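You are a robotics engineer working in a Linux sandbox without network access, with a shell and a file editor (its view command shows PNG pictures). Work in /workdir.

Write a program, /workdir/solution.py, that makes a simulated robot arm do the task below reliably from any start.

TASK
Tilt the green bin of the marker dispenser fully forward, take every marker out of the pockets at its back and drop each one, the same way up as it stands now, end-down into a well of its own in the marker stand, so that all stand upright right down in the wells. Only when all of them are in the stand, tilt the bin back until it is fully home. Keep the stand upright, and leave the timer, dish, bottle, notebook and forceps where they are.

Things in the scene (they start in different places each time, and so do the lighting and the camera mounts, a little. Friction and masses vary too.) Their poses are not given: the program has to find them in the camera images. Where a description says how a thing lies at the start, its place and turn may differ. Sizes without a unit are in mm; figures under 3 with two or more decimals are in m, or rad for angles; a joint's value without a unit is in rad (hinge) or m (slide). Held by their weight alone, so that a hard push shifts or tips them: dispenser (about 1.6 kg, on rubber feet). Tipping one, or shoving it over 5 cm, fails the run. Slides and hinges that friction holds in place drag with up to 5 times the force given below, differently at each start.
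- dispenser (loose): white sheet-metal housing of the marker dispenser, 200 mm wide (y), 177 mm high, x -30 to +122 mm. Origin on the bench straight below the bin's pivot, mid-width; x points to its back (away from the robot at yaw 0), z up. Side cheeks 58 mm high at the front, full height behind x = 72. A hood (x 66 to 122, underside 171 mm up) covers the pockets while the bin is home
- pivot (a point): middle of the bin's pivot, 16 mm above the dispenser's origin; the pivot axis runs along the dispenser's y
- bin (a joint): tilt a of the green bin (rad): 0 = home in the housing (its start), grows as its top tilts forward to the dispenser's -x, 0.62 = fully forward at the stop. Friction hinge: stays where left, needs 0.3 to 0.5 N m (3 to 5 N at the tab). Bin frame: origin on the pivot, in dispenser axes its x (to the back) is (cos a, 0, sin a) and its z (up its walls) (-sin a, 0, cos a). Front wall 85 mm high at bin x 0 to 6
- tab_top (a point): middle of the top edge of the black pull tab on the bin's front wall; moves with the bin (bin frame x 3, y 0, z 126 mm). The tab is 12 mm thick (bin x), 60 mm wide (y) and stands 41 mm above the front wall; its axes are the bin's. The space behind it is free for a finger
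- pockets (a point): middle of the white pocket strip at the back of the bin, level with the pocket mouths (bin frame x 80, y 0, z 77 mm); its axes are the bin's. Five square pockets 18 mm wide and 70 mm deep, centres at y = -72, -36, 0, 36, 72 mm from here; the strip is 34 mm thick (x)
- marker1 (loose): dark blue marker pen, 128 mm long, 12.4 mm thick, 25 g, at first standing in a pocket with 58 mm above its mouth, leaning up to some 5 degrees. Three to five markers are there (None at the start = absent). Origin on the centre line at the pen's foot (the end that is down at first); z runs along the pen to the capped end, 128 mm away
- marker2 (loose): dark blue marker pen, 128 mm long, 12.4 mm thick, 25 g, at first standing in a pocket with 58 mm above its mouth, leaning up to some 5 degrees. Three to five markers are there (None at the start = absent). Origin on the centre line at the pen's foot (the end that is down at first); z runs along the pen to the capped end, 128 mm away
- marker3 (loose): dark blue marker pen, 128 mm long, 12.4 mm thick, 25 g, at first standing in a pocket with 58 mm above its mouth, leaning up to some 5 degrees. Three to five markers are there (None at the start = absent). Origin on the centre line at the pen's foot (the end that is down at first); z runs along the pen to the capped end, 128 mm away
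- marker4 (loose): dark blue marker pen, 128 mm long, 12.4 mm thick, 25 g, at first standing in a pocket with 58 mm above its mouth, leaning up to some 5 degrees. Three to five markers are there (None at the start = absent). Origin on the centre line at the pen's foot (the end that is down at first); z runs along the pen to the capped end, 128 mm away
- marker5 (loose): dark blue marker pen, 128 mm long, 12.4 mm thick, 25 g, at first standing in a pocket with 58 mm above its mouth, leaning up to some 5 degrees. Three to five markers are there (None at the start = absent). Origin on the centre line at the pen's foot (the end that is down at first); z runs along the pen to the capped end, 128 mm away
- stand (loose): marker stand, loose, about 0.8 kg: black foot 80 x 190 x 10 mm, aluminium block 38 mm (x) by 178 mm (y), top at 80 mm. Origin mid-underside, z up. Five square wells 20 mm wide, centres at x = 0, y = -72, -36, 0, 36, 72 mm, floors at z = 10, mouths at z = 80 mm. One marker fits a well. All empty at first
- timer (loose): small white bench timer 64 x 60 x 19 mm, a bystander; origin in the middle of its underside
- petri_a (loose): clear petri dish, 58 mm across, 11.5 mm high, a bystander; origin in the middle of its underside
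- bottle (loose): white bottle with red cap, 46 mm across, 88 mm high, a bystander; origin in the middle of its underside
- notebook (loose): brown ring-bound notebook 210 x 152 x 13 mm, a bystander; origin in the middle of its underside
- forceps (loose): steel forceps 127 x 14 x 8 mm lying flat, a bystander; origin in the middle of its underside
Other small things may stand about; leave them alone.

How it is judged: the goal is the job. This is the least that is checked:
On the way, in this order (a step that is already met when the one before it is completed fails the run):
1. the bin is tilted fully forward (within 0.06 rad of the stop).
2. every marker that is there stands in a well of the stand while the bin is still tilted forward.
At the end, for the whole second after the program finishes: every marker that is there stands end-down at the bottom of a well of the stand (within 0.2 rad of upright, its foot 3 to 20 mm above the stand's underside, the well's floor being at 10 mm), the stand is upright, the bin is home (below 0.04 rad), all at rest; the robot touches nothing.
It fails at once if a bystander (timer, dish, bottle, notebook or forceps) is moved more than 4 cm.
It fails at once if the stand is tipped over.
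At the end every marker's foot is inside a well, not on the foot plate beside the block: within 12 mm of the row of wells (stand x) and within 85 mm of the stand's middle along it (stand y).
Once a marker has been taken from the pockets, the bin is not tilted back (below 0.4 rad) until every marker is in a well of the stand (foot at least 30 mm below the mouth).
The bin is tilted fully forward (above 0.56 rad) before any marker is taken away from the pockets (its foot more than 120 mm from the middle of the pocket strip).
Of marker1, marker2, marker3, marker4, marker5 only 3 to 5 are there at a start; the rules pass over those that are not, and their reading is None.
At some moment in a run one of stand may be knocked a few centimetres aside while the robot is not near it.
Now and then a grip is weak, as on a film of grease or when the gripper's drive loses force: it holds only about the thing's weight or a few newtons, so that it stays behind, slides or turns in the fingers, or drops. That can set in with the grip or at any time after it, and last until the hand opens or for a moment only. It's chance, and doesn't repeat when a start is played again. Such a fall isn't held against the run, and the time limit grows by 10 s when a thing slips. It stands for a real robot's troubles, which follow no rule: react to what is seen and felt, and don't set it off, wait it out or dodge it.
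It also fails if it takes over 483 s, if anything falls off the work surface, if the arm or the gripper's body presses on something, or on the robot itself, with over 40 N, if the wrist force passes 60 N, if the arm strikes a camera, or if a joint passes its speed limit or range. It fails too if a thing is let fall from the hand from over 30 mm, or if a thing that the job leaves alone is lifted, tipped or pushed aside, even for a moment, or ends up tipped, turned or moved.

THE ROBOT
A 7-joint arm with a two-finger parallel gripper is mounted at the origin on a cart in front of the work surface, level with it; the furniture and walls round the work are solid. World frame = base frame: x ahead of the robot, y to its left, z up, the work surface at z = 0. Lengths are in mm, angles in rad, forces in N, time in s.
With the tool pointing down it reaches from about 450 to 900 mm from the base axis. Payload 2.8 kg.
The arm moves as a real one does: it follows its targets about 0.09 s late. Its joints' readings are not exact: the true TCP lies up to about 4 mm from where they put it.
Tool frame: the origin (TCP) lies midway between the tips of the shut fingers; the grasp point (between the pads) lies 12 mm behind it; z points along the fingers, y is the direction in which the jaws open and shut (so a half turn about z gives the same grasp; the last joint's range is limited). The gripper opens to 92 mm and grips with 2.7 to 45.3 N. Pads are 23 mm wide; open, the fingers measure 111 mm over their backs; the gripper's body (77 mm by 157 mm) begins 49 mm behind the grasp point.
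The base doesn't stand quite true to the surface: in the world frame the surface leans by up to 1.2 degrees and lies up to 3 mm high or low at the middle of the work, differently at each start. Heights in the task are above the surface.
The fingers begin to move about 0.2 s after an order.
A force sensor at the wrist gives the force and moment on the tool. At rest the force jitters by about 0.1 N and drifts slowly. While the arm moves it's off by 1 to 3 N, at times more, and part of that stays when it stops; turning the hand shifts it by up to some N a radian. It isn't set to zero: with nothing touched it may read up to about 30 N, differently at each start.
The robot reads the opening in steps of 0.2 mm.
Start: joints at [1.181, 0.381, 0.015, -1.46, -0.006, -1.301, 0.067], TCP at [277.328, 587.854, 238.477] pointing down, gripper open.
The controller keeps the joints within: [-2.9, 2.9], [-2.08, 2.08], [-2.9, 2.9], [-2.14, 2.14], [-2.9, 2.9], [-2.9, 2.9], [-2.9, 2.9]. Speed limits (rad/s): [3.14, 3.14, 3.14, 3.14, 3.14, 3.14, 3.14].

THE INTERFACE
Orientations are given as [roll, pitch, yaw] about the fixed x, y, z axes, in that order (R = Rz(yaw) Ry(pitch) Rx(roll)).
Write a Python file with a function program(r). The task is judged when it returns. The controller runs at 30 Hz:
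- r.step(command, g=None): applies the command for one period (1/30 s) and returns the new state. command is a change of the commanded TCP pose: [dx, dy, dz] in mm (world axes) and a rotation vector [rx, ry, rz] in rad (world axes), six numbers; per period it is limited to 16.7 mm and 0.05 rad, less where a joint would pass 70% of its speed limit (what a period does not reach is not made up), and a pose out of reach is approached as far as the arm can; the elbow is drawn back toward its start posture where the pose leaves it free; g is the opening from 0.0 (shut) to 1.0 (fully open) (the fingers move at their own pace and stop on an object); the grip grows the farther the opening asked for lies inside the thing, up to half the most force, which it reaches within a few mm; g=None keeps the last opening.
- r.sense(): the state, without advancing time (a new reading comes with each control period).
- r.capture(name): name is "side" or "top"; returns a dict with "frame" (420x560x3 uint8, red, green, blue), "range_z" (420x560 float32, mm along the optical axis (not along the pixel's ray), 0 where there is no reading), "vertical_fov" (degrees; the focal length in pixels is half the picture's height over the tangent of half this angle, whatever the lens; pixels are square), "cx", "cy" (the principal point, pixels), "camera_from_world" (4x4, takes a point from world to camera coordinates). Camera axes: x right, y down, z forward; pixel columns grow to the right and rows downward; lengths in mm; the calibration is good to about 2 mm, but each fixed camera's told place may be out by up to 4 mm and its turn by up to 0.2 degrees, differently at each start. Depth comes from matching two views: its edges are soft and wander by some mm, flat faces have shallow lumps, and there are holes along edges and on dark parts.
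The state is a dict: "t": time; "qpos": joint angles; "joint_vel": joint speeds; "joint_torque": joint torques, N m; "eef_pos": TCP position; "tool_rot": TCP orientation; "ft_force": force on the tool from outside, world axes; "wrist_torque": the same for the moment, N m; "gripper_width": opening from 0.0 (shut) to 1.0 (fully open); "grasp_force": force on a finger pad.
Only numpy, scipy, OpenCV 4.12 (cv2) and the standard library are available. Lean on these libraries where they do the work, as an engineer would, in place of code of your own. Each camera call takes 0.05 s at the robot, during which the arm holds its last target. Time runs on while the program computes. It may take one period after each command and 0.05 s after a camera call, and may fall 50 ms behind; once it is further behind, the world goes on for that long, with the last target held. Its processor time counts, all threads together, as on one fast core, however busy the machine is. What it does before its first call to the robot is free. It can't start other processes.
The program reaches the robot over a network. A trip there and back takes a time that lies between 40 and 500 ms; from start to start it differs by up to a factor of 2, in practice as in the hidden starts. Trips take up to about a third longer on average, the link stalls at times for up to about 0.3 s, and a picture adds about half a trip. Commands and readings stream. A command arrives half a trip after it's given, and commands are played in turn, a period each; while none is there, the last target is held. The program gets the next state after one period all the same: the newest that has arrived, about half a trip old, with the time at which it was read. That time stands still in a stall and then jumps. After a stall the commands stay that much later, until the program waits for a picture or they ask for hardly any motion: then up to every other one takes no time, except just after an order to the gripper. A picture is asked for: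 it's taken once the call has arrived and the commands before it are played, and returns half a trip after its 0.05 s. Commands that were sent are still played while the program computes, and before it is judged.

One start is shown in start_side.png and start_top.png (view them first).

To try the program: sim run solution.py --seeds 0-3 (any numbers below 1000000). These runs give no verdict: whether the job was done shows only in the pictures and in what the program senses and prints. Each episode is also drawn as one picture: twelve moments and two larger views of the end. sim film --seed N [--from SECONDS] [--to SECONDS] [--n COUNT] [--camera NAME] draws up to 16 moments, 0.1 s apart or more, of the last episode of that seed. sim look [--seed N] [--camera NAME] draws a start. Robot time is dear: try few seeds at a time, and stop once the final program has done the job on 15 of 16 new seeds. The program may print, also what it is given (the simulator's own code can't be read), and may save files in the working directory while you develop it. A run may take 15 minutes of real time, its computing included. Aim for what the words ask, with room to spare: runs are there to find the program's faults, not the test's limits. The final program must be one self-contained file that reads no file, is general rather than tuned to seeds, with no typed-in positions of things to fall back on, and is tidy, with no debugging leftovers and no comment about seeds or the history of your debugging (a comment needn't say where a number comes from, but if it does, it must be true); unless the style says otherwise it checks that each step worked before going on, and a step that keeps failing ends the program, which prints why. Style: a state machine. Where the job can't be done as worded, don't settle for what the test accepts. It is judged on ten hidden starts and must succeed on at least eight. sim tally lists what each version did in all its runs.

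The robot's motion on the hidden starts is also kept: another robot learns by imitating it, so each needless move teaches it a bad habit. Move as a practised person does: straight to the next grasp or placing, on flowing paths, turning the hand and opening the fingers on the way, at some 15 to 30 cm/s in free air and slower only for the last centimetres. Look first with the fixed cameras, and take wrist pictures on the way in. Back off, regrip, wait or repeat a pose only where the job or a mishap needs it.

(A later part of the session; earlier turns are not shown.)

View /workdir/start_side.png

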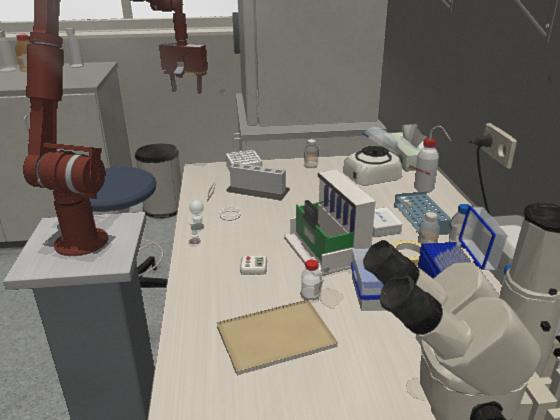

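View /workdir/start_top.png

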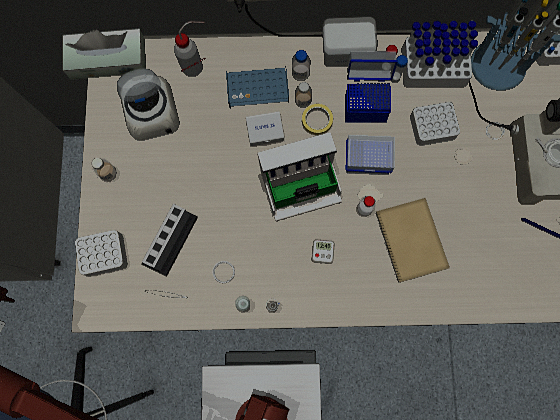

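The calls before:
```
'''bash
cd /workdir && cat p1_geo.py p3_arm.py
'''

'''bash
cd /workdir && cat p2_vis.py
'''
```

```text
"""Move the markers of a tilt-bin dispenser into a marker stand.

The fingertips bear down on the tab and draw the bin forward. Each marker is pinched with the
hand upright, stood plumb by leaning the hand, and lowered into a well. Then the bin is pushed home.
The wells leave less room than the cameras and the arm are out by, so one filter (Scene) fits
the edges of dispenser, stand, gripper and marker in both cameras and corrects all of them.
Units: mm, rad, N, s.
"""
import itertools

import cv2
import numpy as np
from scipy import ndimage
from scipy.spatial.distance import cdist
from scipy.spatial.transform import Rotation, Slerp

# ---------------------------------------------------------------- the things
SLOTS = np.array([-72., -36., 0., 36., 72.])    # y of the pockets, and of the wells
PIVOT_Z, BIN_STOP = 16., 0.62
HOOD_X, HOOD_TOP = (66., 122.), 177.
TAB_FRONT, TAB_BACK, TAB_TOP = -3., 9., 126.
POCKET_X, POCKET_FLOOR, POCKET_MOUTH = 80., 7., 77.
WELL_FLOOR, WELL_MOUTH = 10., 80.
MARKER_LENGTH, MARKER_WIDTH = 128., 12.4
GRIP_HEIGHT = 103.    # where a marker is held, from its foot

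# ---------------------------------------------------------------- the robot
RATE = 30
FULL_OPENING, PAD_DEPTH, PAD_WIDTH = 92., 12., 23.
TIP = 2.    # the fingertips touch this far beyond the TCP
JOINT_AXES = np.array([[0, 0, 1], [0, 1, 0], [0, 0, 1], [0, -1, 0], [0, 0, 1], [0, -1, 0],
                       [0, 0, 1]], float)
# From each joint to the next and on to the TCP, fitted to the arm's own readings.
LINKS = np.array([[0, 0, 0], [0, 0, 210.5], [0, 67.1, 0], [0, 0, 487.7], [0, -67.9, 0],
                  [0, 0, 483.8], [0, -40., 0], [0, 0, 295.4]])
WRIST_SPAN = (505., 930.)    # shoulder to wrist: elbow clear of its limit and of full stretch
JOINT_ROOM = np.array([2.6, 1.9, 2.6, 2.1, 2.6, 2.6, 2.6])    # a little inside the limits
JOINT_GIVE = np.array([.6, .6, 1.5, 1.5, 5.1, 5.1, 5.1]) * 1e-6    # rad per N mm, measured
DOWN = np.diag([1., -1., -1.])
UP = np.array([0., 0., 1.])


# ---------------------------------------------------------------- geometry
def turn(vector):
    return cv2.Rodrigues(np.asarray(vector, float))[0]


def yaw(angle):
    return turn([0, 0, angle])


def pitch(angle):
    """A turn about y; a positive one leans z toward +x."""
    return turn([0, angle, 0])


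def pose(rotation=np.eye(3), position=(0, 0, 0)):
    matrix = np.eye(4)
    matrix[:3, :3], matrix[:3, 3] = rotation, position
    return matrix


def apply(matrix, points):
    return np.asarray(points, float) @ matrix[:3, :3].T + matrix[:3, 3]


def unit(vectors):
    return vectors / np.maximum(np.linalg.norm(vectors, axis=-1, keepdims=True), 1e-9)


def grid(*axes):
    return np.stack(np.meshgrid(*axes, indexing="ij"), -1).reshape(-1, len(axes)).astype(float)


def shifted(matrix, shift):
    return pose(position=shift) @ matrix


def turn_between(start, end):
    return Rotation.from_matrix(end[:3, :3] @ start[:3, :3].T).as_rotvec()


def joint_frames(joints):
    steps = [pose(turn(axis * angle), link) for link, axis, angle in zip(LINKS, JOINT_AXES, joints)]
    return np.array(list(itertools.accumulate(steps, np.matmul)))


def forward_kinematics(joints):
    return joint_frames(joints)[-1] @ pose(yaw(np.pi), LINKS[-1])


def jacobian(joints, point):
    """Per joint: how a point on the hand moves, and how the hand turns."""
    frames = joint_frames(joints)
    axes = np.einsum("nij,nj->ni", frames[:, :3, :3], JOINT_AXES)
    return np.cross(axes, point - frames[:, :3, 3]), axes


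def preloaded(tool, joints, point, force):
    """The pose to command so that the springy arm, at `tool`, exerts a force at a point."""
    levers, axes = jacobian(joints, point)
    give = JOINT_GIVE * (levers @ force)
    spin = turn(give @ axes)
    return pose(spin, point - spin @ point + give @ levers) @ tool


def joints_for(tool, joints):
    """The joints after a move from these to a pose; None if they would come near their limits."""
    for remaining in (*range(12, 0, -1), 1, 1):
        now = forward_kinematics(joints)
        gap = np.r_[(tool - now)[:3, 3], turn_between(now, tool)]
        motion = np.hstack(jacobian(joints, now[:3, 3])).T
        joints = joints + np.linalg.pinv(motion) @ gap / remaining
    return joints if np.linalg.norm(gap[:3]) < 5 and (abs(joints) < JOINT_ROOM).all() else None


def forearm_distance(joints, points):
    """From the nearest of the points to the centre line of forearm and wrist."""
    elbow, wrist, hand = joint_frames(joints)[4:, :3, 3]
    line = np.r_[np.linspace(elbow, wrist, 25), [hand]]
    return cdist(line, points).min(initial=np.inf)


def wrist_span(tool):
    return np.linalg.norm(apply(tool, -LINKS[-1]) - LINKS[1])


# ---------------------------------------------------------------- motion
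FREE, NEAR, CREEP = 270., 90., 18.    # speeds, mm/s
TURN_SPEED = 1.1                      # rad/s
FINGER_DELAY = .2


class Arm:
    """Streams smooth paths to the robot and keeps track of the pose it has commanded."""

    BLEND = np.hanning(14)[1:-1] / np.hanning(14).sum()

    def __init__(self, robot):
        self.robot = robot
        self.state = robot.sense()
        self.target = self.read_pose()
        self.opening = FULL_OPENING

    def read_pose(self):
        return pose(Rotation.from_euler("xyz", self.state["tool_rot"]).as_matrix(),
                    self.state["eef_pos"])

    @property
    def width(self):
        return self.state["gripper_width"] * FULL_OPENING

    def step(self, target):
        command = np.r_[(target - self.target)[:3, 3], turn_between(self.target, target)]
        self.state = self.robot.step(command, self.opening / FULL_OPENING)
        self.target = target

    def hold(self, seconds):
        for _ in range(round(seconds * RATE)):
            self.step(self.target)

    def picture(self, name):
        shot = self.robot.capture(name)
        self.state = self.robot.sense()
        return Picture(name, shot, np.array(self.state["qpos"]))

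    def follow(self, waypoints, tip=np.eye(4), guard=None):
        """Flow through (tool pose, speed) waypoints; the frame `tip` on the tool moves in straight
        lines with rounded corners. Stops and returns False as soon as guard() is true."""
        poses = np.array([self.target @ tip] + [tool @ tip for tool, _ in waypoints])
        places, turns = poses[:, :3, 3], Rotation.from_matrix(poses[:, :3, :3])
        durations = np.maximum(
            np.linalg.norm(np.diff(places, axis=0), axis=1) / [speed for _, speed in waypoints],
            (turns[1:] * turns[:-1].inv()).magnitude() / TURN_SPEED)
        times = np.r_[0, np.cumsum(durations + 1e-4)]
        lead = len(self.BLEND) - 1
        ticks = np.clip(np.arange(1 - lead, np.ceil(times[-1] * RATE) + lead + 1) / RATE, 0, times[-1])
        path = np.c_[np.transpose([np.interp(ticks, times, column) for column in places.T]),
                     Slerp(times, turns)(ticks).as_matrix().reshape(-1, 9)]
        path = np.transpose([np.convolve(column, self.BLEND, "valid") for column in path.T])
        to_tool = np.linalg.inv(tip)
        for row in path:
            left, _, right = np.linalg.svd(row[3:].reshape(3, 3))
            self.step(pose(left @ right, row[:3]) @ to_tool)
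            if guard and guard():
                return False
        return True
```

```text
# ---------------------------------------------------------------- edge models
def rectangle(xs, ys, z):
    corners = [(xs[0], ys[0], z), (xs[1], ys[0], z), (xs[1], ys[1], z), (xs[0], ys[1], z)]
    return list(zip(corners, corners[1:] + corners[:1]))


def uprights(xs, ys, zs):
    return [((x, y, zs[0]), (x, y, zs[1])) for x in xs for y in ys]


class Model:
    """Points along the edges that each camera is to find, and boxes that hide what is behind."""

    def __init__(self, boxes, both=(), top=(), side=()):
        self.boxes = np.array(boxes, float)
        self.samples = {"top": self.sample([*both, *top]), "side": self.sample([*both, *side])}

    @staticmethod
    def sample(edges):
        rows = []
        for number, (start, end) in enumerate(np.array(edges, float)):
            length, along = np.linalg.norm(end - start), unit(end - start)
            for distance in np.linspace(5, length - 5, max(3, int(length / 5))):
                rows.append([*(start + along * distance), *along, number])
        rows = np.array(rows)
        return rows[:, :3], rows[:, 3:6], rows[:, 6].astype(int)

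    def hides(self, points, eye):
        """Whether a box lies between each of the points and the eye (both in the model's frame)."""
        rays = (eye - points + 1e-9)[:, None]
        first = (self.boxes[:, :, 0] + .3 - points[:, None]) / rays
        second = (self.boxes[:, :, 1] - .3 - points[:, None]) / rays
        enter, leave = np.minimum(first, second).max(2), np.maximum(first, second).min(2)
        return ((enter < leave) & (leave > 0)).any(1)


# Sizes that the task doesn't state were measured in the cameras' pictures.
HAND_BODY = ((-21.4, 21.4), (-78.2, 78.2), (-162., -79.5))
MODELS = {
    "dispenser": Model(
        boxes=[((68, 122), (-100, 100), (171, HOOD_TOP)), ((116, 122), (-100, 100), (0, 171)),
               ((-30, 122), (-100, 100), (0, 10)),
               *[box for ys in ((-100, -94), (94, 100))
                 for box in (((72, 122), ys, (0, 171)), ((-10, 72), ys, (0, 58)))]],
        both=rectangle((68.2, 121.2), (-99.5, 99.5), HOOD_TOP),
        top=[((-30, -100, 13), (-30, 100, 13))],
        side=uprights((72,), (-100,), (58, 171)) + uprights((122,), (-100, 100), (10, 171))),
    "bin": Model(
        boxes=[((0, 97), (-92.5, 92.5), (0, POCKET_MOUTH)),
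               ((TAB_FRONT, TAB_BACK), (-30, 30), (85, TAB_TOP))],
        both=[((0, -92.5, 85), (0, -33, 85)), ((0, 33, 85), (0, 92.5, 85))],
        side=uprights((0,), (-92.5, 92.5), (40, 85))
        + [((0, y, 81.4), (95, y, 81.4)) for y in (-92.5, 92.5)]),
    "stand": Model(
        boxes=[((-19, 19), (-89, 89), (10, WELL_MOUTH)), ((-40, 40), (-95, 95), (0, 10))],
        both=rectangle((-19, 19), (-89, 89), WELL_MOUTH),
        top=[edge for y in SLOTS for edge in rectangle((-10, 10), (y - 10, y + 10), WELL_MOUTH)],
        side=uprights((-19, 19), (-89, 89), (25, WELL_MOUTH)) + rectangle((-19, 19), (-89, 89), 10)),
    "hand": Model(
        boxes=[HAND_BODY, ((-56, -20), (-18, 18), (-105, -58)), ((-20, 20), (-56, 56), (-79, -61)),
               ((-22, 22), (-22, 22), (-300, -162)), ((-12, 12), (-17, 17), (-61, 0))],
        both=uprights(*HAND_BODY) + rectangle(*HAND_BODY[:2], HAND_BODY[2][1]),
        top=rectangle((-20, 20), (-72, 72), HAND_BODY[2][0]),
        side=rectangle(*HAND_BODY[:2], HAND_BODY[2][0])),
}


def marker_outline(eye):
    """Points along the two flanks of a held marker, seen from this place in its own frame."""
    across = unit(np.cross(eye, UP)) * MARKER_WIDTH / 2
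    foot, cap = -UP * GRIP_HEIGHT, UP * (MARKER_LENGTH - GRIP_HEIGHT)
    return Model.sample([(foot + side, cap + side) for side in (across, -across)])


# ---------------------------------------------------------------- pictures
class Picture:
    """One camera shot, with the calibration as told and the arm's joints as read at the time."""

    def __init__(self, name, shot, joints):
        self.name, self.joints = name, joints
        self.colour = shot["frame"].astype(np.float32)
        self.depth = shot["range_z"]
        self.size = np.array(self.depth.shape[::-1])
        self.focal = self.size[1] / 2 / np.tan(np.radians(shot["vertical_fov"]) / 2)
        self.centre = np.array([shot["cx"], shot["cy"]])
        self.from_world = np.array(shot["camera_from_world"], float)
        self.nearest = cv2.erode(np.where(self.depth > 0, self.depth, np.float32(1e4)),
                                 np.ones((3, 3)))
        # Where the markers' dark blue shows, once the tint of the light is taken out.
        tint = np.median(self.colour[::4, ::4].reshape(-1, 3), axis=0)
        balanced = self.colour * (tint[1] / tint)
        self.blue = ((blueness(balanced) > 5 + .12 * balanced[..., 1])
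                     & (balanced[..., 1] < 80) & (balanced[..., 2] < 150))

    def read(self, image, pixels, interpolation=cv2.INTER_LINEAR):
        """The values of an image at an array of (column, row) positions."""
        flat = np.float32(pixels).reshape(-1, pixels.shape[-2], 2)
        values = cv2.remap(image, flat, None, interpolation, borderMode=cv2.BORDER_REPLICATE)
        return values.reshape(pixels.shape[:-1] + image.shape[2:])

    def contains(self, pixels):
        return ((pixels > 3) & (pixels < self.size - 4)).all(-1)

    def contrast(self, pixels, normals, offsets):
        """The colour step across an edge, at offsets along the normal of each of its points."""
        line = pixels[..., None, :] + offsets[:, None] * normals[:, None]
        half = .5 * normals[:, None]
        step = self.read(self.colour, line + half) - self.read(self.colour, line - half)
        return np.linalg.norm(step, axis=-1)

    def best_shift(self, pixels, normals, reach):
        """The shift, in pixels, that lays the most edge points on contrast."""
        steps = np.arange(-reach, reach + .1, .5 if reach <= 3 else 1.)
        shifts = grid(steps, steps)
        across = np.linspace(-1.5 * reach, 1.5 * reach, 12 * reach + 1)
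        profile = np.sqrt(np.minimum(self.contrast(pixels, normals, across), 80))
        index = np.rint((shifts @ normals.T - across[0]) * 4).astype(int)
        score = profile[np.arange(len(pixels)), index].mean(1)
        return shifts[np.argmax(score * (1 - .1 * (shifts ** 2).sum(1) / reach ** 2))]

    def edge_offsets(self, pixels, normals):
        """How far along its normal the picture's edge lies from each point, and if there is one."""
        offsets = np.arange(-2.5, 2.6, .25)
        profile = ndimage.gaussian_filter1d(self.contrast(pixels, normals, offsets), 1.5, axis=1,
                                            mode="nearest")
        left, middle, right = profile[:, :-2], profile[:, 1:-1], profile[:, 2:]
        score = ((middle >= left) & (middle > right)) * middle * np.exp(-offsets[1:-1] ** 2 / 2)
        peak = (np.arange(len(pixels)), score.argmax(1))
        bend = np.minimum(left[peak] - 2 * middle[peak] + right[peak], -1e-6)
        found = offsets[1:-1][peak[1]] + .125 * (left[peak] - right[peak]) / bend
        return found, (score[peak] > 8) & (abs(found) < 1.6)


# ---------------------------------------------------------------- the scene
class Scene:
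    """An iterated Kalman filter over the poses of the things and the errors of cameras and arm."""

    CAMERA = [2.5] * 3 + [.002] * 3 + [.002]    # place, turn, focal length
    SPREAD = {"top": CAMERA, "side": CAMERA, "table": [4., .003, .003], "joints": [.002] * 7,
              "dispenser": [8., 8., .04], "bin": [.003], "stand": [8., 8., .04],
              "marker": [2., .3, .5, .04]}      # in the grip: x, y, slide, swing
    MIDDLE = np.array([600., 0.])               # where the table's height is stated

    def __init__(self):
        ends = np.cumsum([0] + [len(spread) for spread in self.SPREAD.values()])
        self.part = {name: slice(*span) for name, span in zip(self.SPREAD, zip(ends, ends[1:]))}
        self.state = np.zeros(ends[-1])
        self.covariance = np.diag(np.concatenate(list(self.SPREAD.values())) ** 2)
        self.hold = np.eye(4)       # the held marker's intended frame, in the tool frame

    def __getitem__(self, name):
        return self.state[self.part[name]]

    def reset(self, name, values, spread=None):
        """Forget what is known of one part and start again from these values."""
        part = self.part[name]
        self.state[part] = values
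        self.covariance[part, :] = self.covariance[:, part] = 0
        self.covariance[part, part] = np.diag(np.square(spread or self.SPREAD[name]))

    def loosen(self, name, spread):
        self.covariance[self.part[name], self.part[name]] += np.diag(np.square(spread))

    # -- frames
    def on_table(self, x, y, angle):
        height, slope = self["table"][0], self["table"][1:]
        return pose(turn([slope[1], -slope[0], 0]) @ yaw(angle),
                    [x, y, height + slope @ ([x, y] - self.MIDDLE)])

    def bin_at(self, tilt):
        return self.frame("dispenser") @ pose(pitch(-tilt), [0, 0, PIVOT_Z])

    def marker_in_hand(self):
        """The held marker's frame (origin on its axis, at the pads) in the tool frame."""
        *offset, swing = self["marker"]
        return self.hold @ pose(pitch(swing), offset)

    def frame(self, name, picture=None):
        """A thing's pose; for the hand and the marker in it, at the time of a picture."""
        if name == "bin":
            return self.bin_at(self["bin"][0])
        if name == "hand":
            return forward_kinematics(picture.joints + self["joints"])
        if name == "marker":
            return self.frame("hand", picture) @ self.marker_in_hand()
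        return self.on_table(*self[name])

    def arm_error(self, joints):
        """Takes a true tool pose to the pose that must be commanded for it, near these joints."""
        return forward_kinematics(joints) @ np.linalg.inv(forward_kinematics(joints + self["joints"]))

    # -- cameras
    def camera(self, picture):
        error = self[picture.name]
        return pose(turn(error[3:6]), error[:3]) @ picture.from_world, picture.focal * (1 + error[6])

    def eye(self, picture):
        return np.linalg.inv(self.camera(picture)[0])[:3, 3]

    def project(self, picture, points):
        from_world, focal = self.camera(picture)
        local = apply(from_world, points)
        return local[..., :2] / local[..., 2:] * focal + picture.centre, local[..., 2]

    def cloud(self, picture):
        """The world point of every pixel; one without depth is put at the camera."""
        from_world, focal = self.camera(picture)
        rows, columns = np.indices(picture.depth.shape)
        rays = np.dstack([(columns - picture.centre[0]) / focal, (rows - picture.centre[1]) / focal,
                          np.ones(rows.shape)])
        return apply(np.linalg.inv(from_world), rays * picture.depth[..., None])

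    def height(self, points):
        return points[..., 2] - self["table"][0] - (points[..., :2] - self.MIDDLE) @ self["table"][1:]

    def visible(self, picture, points, margin=30.):
        pixels, depth = self.project(picture, points)
        seen = picture.contains(pixels)
        seen &= picture.read(picture.nearest, pixels, cv2.INTER_NEAREST) > depth - margin
        for name, model in MODELS.items():
            inverse = np.linalg.inv(self.frame(name, picture))
            seen &= ~model.hides(apply(inverse, points), apply(inverse, self.eye(picture)))
        return seen

    # -- fitting
    def outline(self, picture, name, margin=30.):
        """A model's edge points in view: (points, edge numbers, pixels, normals, pixels per mm)."""
        frame = self.frame(name, picture)
        if name == "marker":
            points, along, edge = marker_outline(apply(np.linalg.inv(frame), self.eye(picture)))
        else:
            points, along, edge = MODELS[name].samples[picture.name]
        pixels = self.project(picture, apply(frame, points))[0]
        tangents = self.project(picture, apply(frame, points + along))[0] - pixels
        seen = self.visible(picture, apply(frame, points), margin)
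        seen &= np.linalg.norm(tangents, axis=1) > .08
        normals = unit(tangents[:, ::-1] * [1, -1])
        return points[seen], edge[seen], pixels[seen], normals[seen], tangents[seen]

    def match_edges(self, picture, name, reach):
        """Find a model's edges; returns a measurement, or None if too few of them show."""
        points, edge, pixels, normals, tangents = self.outline(picture, name)
        if len(points) < 12:
            return None
        if reach:
            pixels = pixels + picture.best_shift(pixels, normals, reach)
        offsets, found = picture.edge_offsets(pixels, normals)
        if found.sum() < 12:
            return None
        # The points of an edge err together, most of all if it runs along a row of pixels.
        count = np.bincount(edge, found)[edge]
        slant = 5 * count * abs(tangents).min(1)
        spread = np.hypot(.15, .3 / (1 + slant)) * np.sqrt(count + 3)
        self.dbg.append((picture, name, edge[found], (pixels + offsets[:, None] * normals)[found], pixels, points[found], normals[found]))
        return (picture, name, points[found], normals[found],
                ((pixels * normals).sum(1) + offsets)[found], spread[found])

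    def residuals(self, measurements):
        return np.concatenate([
            target - (self.project(picture, apply(self.frame(name, picture), points))[0]
                      * normals).sum(1)
            for picture, name, points, normals, target, _ in measurements])

    def solve(self, measurements, prior):
        """Move the state to the robust optimum; returns its covariance."""
        residual = self.residuals(measurements)
        start, steps = self.state.copy(), .01 * np.concatenate(list(self.SPREAD.values()))
        jacobian = np.empty((len(residual), len(start)))
        for i, step in enumerate(steps):
            self.state[i] += step
            jacobian[:, i] = (residual - self.residuals(measurements)) / step
            self.state[i] = start[i]
        information = np.linalg.inv(self.covariance)
        base_weight = np.concatenate([m[-1] for m in measurements]) ** -2
        change = np.zeros(len(start))
        for scale in (50., 2., 1., .6, .6):
            weighted = jacobian.T * base_weight / (1 + ((residual - jacobian @ change) / scale) ** 2)
            normal = information + weighted @ jacobian
            change = np.linalg.solve(normal, weighted @ residual + information @ (prior - start))
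        self.state = start + change
        return np.linalg.inv(normal)

    def fit(self, pictures, names, reach):
        """Fit the named models to the pictures; they may lie `reach` pixels from where expected."""
        prior, covariance = self.state.copy(), self.covariance
        for search in (reach, 0, 0):
            self.dbg=[]
            measurements = [self.match_edges(picture, name, search)
                            for picture in pictures for name in names]
            measurements = [m for m in measurements if m]
            if measurements:
                covariance = self.solve(measurements, prior)
        self.covariance = covariance
        return {m[1] for m in measurements}

    # -- markers
    def blue_at(self, picture, points, margin=30.):
        """Whether each point shows the markers' colour, and whether it can be seen at all."""
        flat = points.reshape(-1, 3)
        blue = picture.read(np.float32(picture.blue), self.project(picture, flat)[0]) > .5
        return (blue.reshape(points.shape[:-1]),
                self.visible(picture, flat, margin).reshape(points.shape[:-1]))

    def row_of_markers(self, picture, name, xs, zs):
        """For each pocket or well: True if a marker stands in it, False if not, None if hidden."""
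        leans = grid(xs, np.arange(-6, 7, 2))
        points = np.array([[[(x, slot + y, z) for z in zs] for x, y in leans] for slot in SLOTS])
        blue, seen = self.blue_at(picture, apply(self.frame(name), points), 45.)
        share = (blue & seen).sum(2) / np.maximum(seen.sum(2), 4)
        return [True if s.max() > .6 else False if v.mean() > .4 and s.max() < .4 else None
                for s, v in zip(share, seen)]

    def markers_under_hood(self, top):
        """Which pockets hold a marker. In the hood's shade they show as the darkest patches."""
        slot, lean, z = grid(SLOTS, np.arange(-6, 7), np.arange(80, 125, 3)).T
        points = apply(self.frame("bin"), np.c_[np.full(len(z), POCKET_X - 5), slot + lean, z])
        seen = self.visible(top, points, np.inf).reshape(len(SLOTS), 13, -1)
        colour = top.read(top.colour, self.project(top, points)[0]).reshape(*seen.shape, 3)
        shade = colour[..., :2].mean(-1) - blueness(colour)
        shade = ((shade * seen).sum(2) / np.maximum(seen.sum(2), 1)).min(1)
        print('   shade',shade.round())  # DBG
        return shade < np.sort(shade)[1] + 16    # at least three are there

    def find_held_marker(self, pictures, others):
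        """Measure how the marker sits in the fingers, turned or slid; False if it doesn't show.
        Blue near the points `others` may be another marker and counts neither way."""
        def view(picture, local):
            points = apply(self.frame("hand", picture) @ self.hold, local)
            blue, seen = self.blue_at(picture, points)
            taken = np.zeros(picture.depth.shape, np.uint8)
            for centre in self.project(picture, others)[0]:
                cv2.circle(taken, np.rint(centre).astype(int).tolist(), 5, 1, -1)
            doubtful = picture.read(taken, self.project(picture, points)[0], cv2.INTER_NEAREST) > 0
            weight = 1. if picture.name == "side" else .4
            return weight * seen * np.where(blue, ~doubtful, -1)

        def shown(lines, zs):
            """+1 for blue, -1 for not blue, 0 for hidden, along lines (x, swing) of the grip."""
            x, swing = lines[:, :1], lines[:, 1:]
            local = np.dstack([x + zs * np.sin(swing), 0 * x * zs, zs * np.cos(swing)])
            return sum(view(picture, local) for picture in pictures)

        lines = grid(np.arange(-10, 11, 2), np.arange(-1.2, 1.21, .03))
        score = shown(lines, np.arange(-GRIP_HEIGHT + 12, 20, 8.)).sum(1)
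        if score.max() < 3:
            return False
        usual = (abs(lines) < [3, .05]).all(1)
        as_usual = score[usual].max() > score.max() - 2.5
        x, swing = (0, 0) if as_usual else lines[score > score.max() - .5].mean(0)
        self.reset("marker", [x, 0, 0, swing])
        self.fit(pictures, ["marker"], 2)
        x, y, z, swing = self["marker"]
        x -= z * np.tan(swing)
        zs, slides = np.arange(-GRIP_HEIGHT - 40, 70, 1.), np.arange(-30, 41, 1.)
        inside = abs(zs - slides[:, None] + GRIP_HEIGHT - MARKER_LENGTH / 2) < MARKER_LENGTH / 2
        profile = shown(np.array([[x, swing]]), zs)[0]
        slide = slides[np.argmax(inside @ profile - .3 * abs(slides))]
        self["marker"][:] = x + slide * np.sin(swing), y, slide * np.cos(swing), swing
        return True

    def relief(self, top):
        """Every pixel's height above the bench as this picture's own depth shows it; 0 if none."""
        known = top.depth > 0
        heights = cv2.medianBlur(np.float32(self.height(self.cloud(top)) * known), 3)
        return (heights - np.median(heights[known & (abs(heights) < 15)])) * known

    def find_fallen_marker(self, top, before):
        """(foot, cap, whether they are told apart for sure) of a marker on the bench, or None."""
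        fresh = top.blue & ~ndimage.binary_dilation(before.blue, iterations=2)
        labels = ndimage.label(fresh, np.ones((3, 3)))[0]
        cloud, eye = self.cloud(before), self.eye(top)
        now, earlier = self.relief(top), self.relief(before)
        for label in np.flatnonzero(np.bincount(labels.ravel())[1:] > 60) + 1:
            patch = (labels == label) & (before.depth > 0)
            if not patch.any() or np.percentile(now[patch], 25) > 35:
                continue
            ground = np.median(earlier[patch])
            level = MARKER_WIDTH / 2 + (ground if 7 < ground < 25 else 0)
            reach = (self.height(eye) - level) / (self.height(eye) - self.height(cloud[patch]))
            points = eye + (cloud[patch] - eye) * reach[:, None]
            middle = points.mean(0)
            along = np.linalg.svd(points - middle, full_matrices=False)[2][0]
            extent = np.percentile((points - middle) @ along, [.5, 99.5])
            width = 2 * np.linalg.norm(np.cross(points - middle, along), axis=1).max()
            if abs(np.ptp(extent) - MARKER_LENGTH) < 16 and width < 24:
                ends = middle + np.outer(extent.mean() + np.array([-.5, .5]) * MARKER_LENGTH, along)
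                return self.tell_ends(top, ends)
        return None

    def tell_ends(self, top, ends):
        """The foot has a plug of a brighter, greener blue; a shadow on one end can hide that."""
        around = self.project(top, ends)[0][:, None] + grid(range(-4, 5), range(-4, 5))
        red, green, blue = np.moveaxis(top.read(top.colour, around, cv2.INTER_NEAREST), -1, 0)
        plug = np.sort((blue + 2 * green - 3 * red) * (blue > green + 12))[:, -2:].sum(1)
        light = np.percentile(green, 70, axis=1)
        print('   plug',plug,light)  # DBG
        sure = plug.max() > 1.4 * plug.min() and light[plug.argmin()] > .75 * light.max()
        return *ends[np.argsort(-plug)], sure

    def bare_bench(self, top):
        """For every pixel, how far it is to anything but bare bench."""
        plain = cv2.morphologyEx(top.colour[..., 1], cv2.MORPH_GRADIENT, np.ones((3, 3))) < 45
        bare = ndimage.median_filter(plain & (abs(self.relief(top)) < 7), 3)
        return np.float32(ndimage.distance_transform_edt(bare) * self.eye(top)[2] / top.focal)

    # -- following the stand
    def stand_views(self, picture, places, local):
        """Pixels and depths of points of the stand, for each (x, y, yaw) it might have."""
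        cos, sin = np.cos(places[:, 2:]), np.sin(places[:, 2:])
        x = places[:, :1] + cos * local[:, 0] - sin * local[:, 1]
        y = places[:, 1:2] + sin * local[:, 0] + cos * local[:, 1]
        points = np.dstack([x, y, np.zeros(x.shape)])
        points[..., 2] = local[:, 2] - self.height(points)
        return self.project(picture, points)

    def stand_evidence(self, pictures, places):
        """For each place of the stand, the depth readings for it and those against it."""
        face = grid([-14, 14], np.linspace(-84, 84, 11), [WELL_MOUTH])
        flanks = grid([-18, 18], np.linspace(-84, 84, 7), [35, 65])
        around = np.r_[grid([-29, 29], np.linspace(-84, 84, 7), [WELL_MOUTH]),
                       grid([-12, 0, 12], [-99, 99], [WELL_MOUTH])]
        support = against = 0
        for picture in pictures:
            solid = face if picture.name == "top" else np.r_[face[::2], flanks]
            pixels, depth = self.stand_views(picture, places, solid)
            measured, nearest = (picture.read(image, pixels, cv2.INTER_NEAREST) - depth
                                 for image in (picture.depth, picture.nearest))
            support += (abs(measured) < 12).sum(1)
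            against += ((nearest > 25) & (nearest < 2000)).sum(1)
            if picture.name == "top":
                pixels, depth = self.stand_views(picture, places, around)
                against += (abs(picture.read(picture.depth, pixels, cv2.INTER_NEAREST) - depth) < 9).sum(1)
        return support, against

    def stand_contrast(self, picture, places):
        """For each place close to the stand's present one, the contrast under its edges."""
        points, _, _, normals, _ = self.outline(picture, "stand")
        if len(points) < 12:
            return 0
        pixels = self.stand_views(picture, places, points)[0]
        step = (picture.read(picture.colour, pixels + .6 * normals)
                - picture.read(picture.colour, pixels - .6 * normals))
        return np.sqrt(np.minimum(np.linalg.norm(step, axis=-1), 120)).sum(1)

    def follow_stand(self, pictures):
        """Check that the stand is where it was, and find it if not; True if it has moved."""
        old = self["stand"].copy()
        if self.stand_evidence(pictures, old[None])[1][0] < 3:
            return False
        place = old
        for shift, swing in ((np.arange(-90, 91, 9), np.arange(-.6, .61, .1)),
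                             (np.arange(-9, 10, 1.5), np.arange(-.1, .11, .02))):
            places = place + grid(shift, shift, swing)
            support, against = self.stand_evidence(pictures, places)
            score = support - 2 * against - 3 * abs(places[:, 2] - old[2])
            place = places[np.argmax(score - .01 * np.linalg.norm(places - old, axis=1))]
        self.reset("stand", places[score >= score.max() - 1].mean(0))
        shift = np.arange(-8, 9, 2)
        change = grid(shift, shift, np.arange(-.125, .126, .025))
        contrast = sum(self.stand_contrast(picture, self["stand"] + change) for picture in pictures)
        self["stand"][:] += change[np.argmax(contrast - np.linalg.norm(change * [1, 1, 80], axis=1))]
        print('   KNOCK',self['stand'])  # DBG
        return np.linalg.norm((self["stand"] - old) * [1, 1, 80]) > 6

    # -- the bin
    def find_tilt(self, pictures):
        """Search the bin's whole travel for the tilt that puts its edges on changes of green."""
        def score(tilt):
            self["bin"][0], total = tilt, 0
            for picture in pictures:
                _, _, pixels, normals, _ = self.outline(picture, "bin", np.inf)
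                if len(pixels):
                    inner, outer = (greenness(picture.read(picture.colour, pixels + side * normals))
                                    for side in (-1, 1))
                    total += np.sqrt(abs(inner - outer)).sum()
            return total

        self.reset("bin", [max(np.arange(0, BIN_STOP + .03, .02), key=score)], [.03])

    # -- first sight
    def survey(self, top):
        """Find the table, the dispenser and the stand, roughly, in the depth picture from above."""
        cloud = self.cloud(top)
        reachable = (abs(np.hypot(cloud[..., 0], cloud[..., 1]) - 650) < 300) & (top.depth > 0)
        points = cloud[reachable & (abs(cloud[..., 2]) < 30)][::7]
        terms = np.c_[np.ones(len(points)), points[:, :2] - self.MIDDLE]
        inlier = np.ones(len(points), bool)
        for limit in (12, 8, 5, 4, 4):
            plane = np.linalg.lstsq(terms[inlier], points[inlier, 2], rcond=None)[0]
            inlier = abs(points[:, 2] - terms @ plane) < limit
        self.reset("table", plane)
        stand = find_top_face(cloud, self.relief(top) * reachable, WELL_MOUTH, (38, 178))
        if stand is not None:
            self.reset("stand", stand)
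        return stand is not None and self.find_dispenser(top)

    def find_dispenser(self, top):
        """Place the dispenser roughly, by its hood; the green bin shows which side is the front."""
        cloud, heights = self.cloud(top), self.relief(top)
        hood = find_top_face(cloud, heights, HOOD_TOP, (HOOD_X[1] - HOOD_X[0], 200))
        if hood is None:
            return False
        green = cloud[(greenness(top.colour) > 20) & (abs(heights - 80) < 70)][:, :2] - hood[:2]
        green = green[np.linalg.norm(green, axis=1) < 160]
        angle = hood[2] + np.pi * ((green @ yaw(hood[2])[:2, 0]).sum() > 0)
        self.reset("dispenser", [*(hood[:2] - np.mean(HOOD_X) * yaw(angle)[:2, 0]), angle])
        return len(green) > 50


def greenness(colour):
    return colour[..., 1] - np.maximum(colour[..., 0], colour[..., 2])


def blueness(colour):
    return colour[..., 2] - np.maximum(colour[..., 0], colour[..., 1])


def find_top_face(cloud, heights, height, size):
    """(x, y, direction of the short side) of the level rectangle of this size at this height."""
    level = abs(heights - height) < 10
    labels = ndimage.label(ndimage.binary_closing(level, np.ones((3, 3))))[0] * level
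    best, least = None, 35.
    for label in np.flatnonzero(np.bincount(labels.ravel())[1:] > 200) + 1:
        centre, sides, degrees = cv2.minAreaRect(np.float32(cloud[labels == label][:, :2]))
        error = abs(np.sort(sides) - size).sum()
        if error < least:
            angle = np.radians(degrees + 90 * (sides[0] > sides[1]))
            best, least = np.array([*centre, angle]), error
    return best
```

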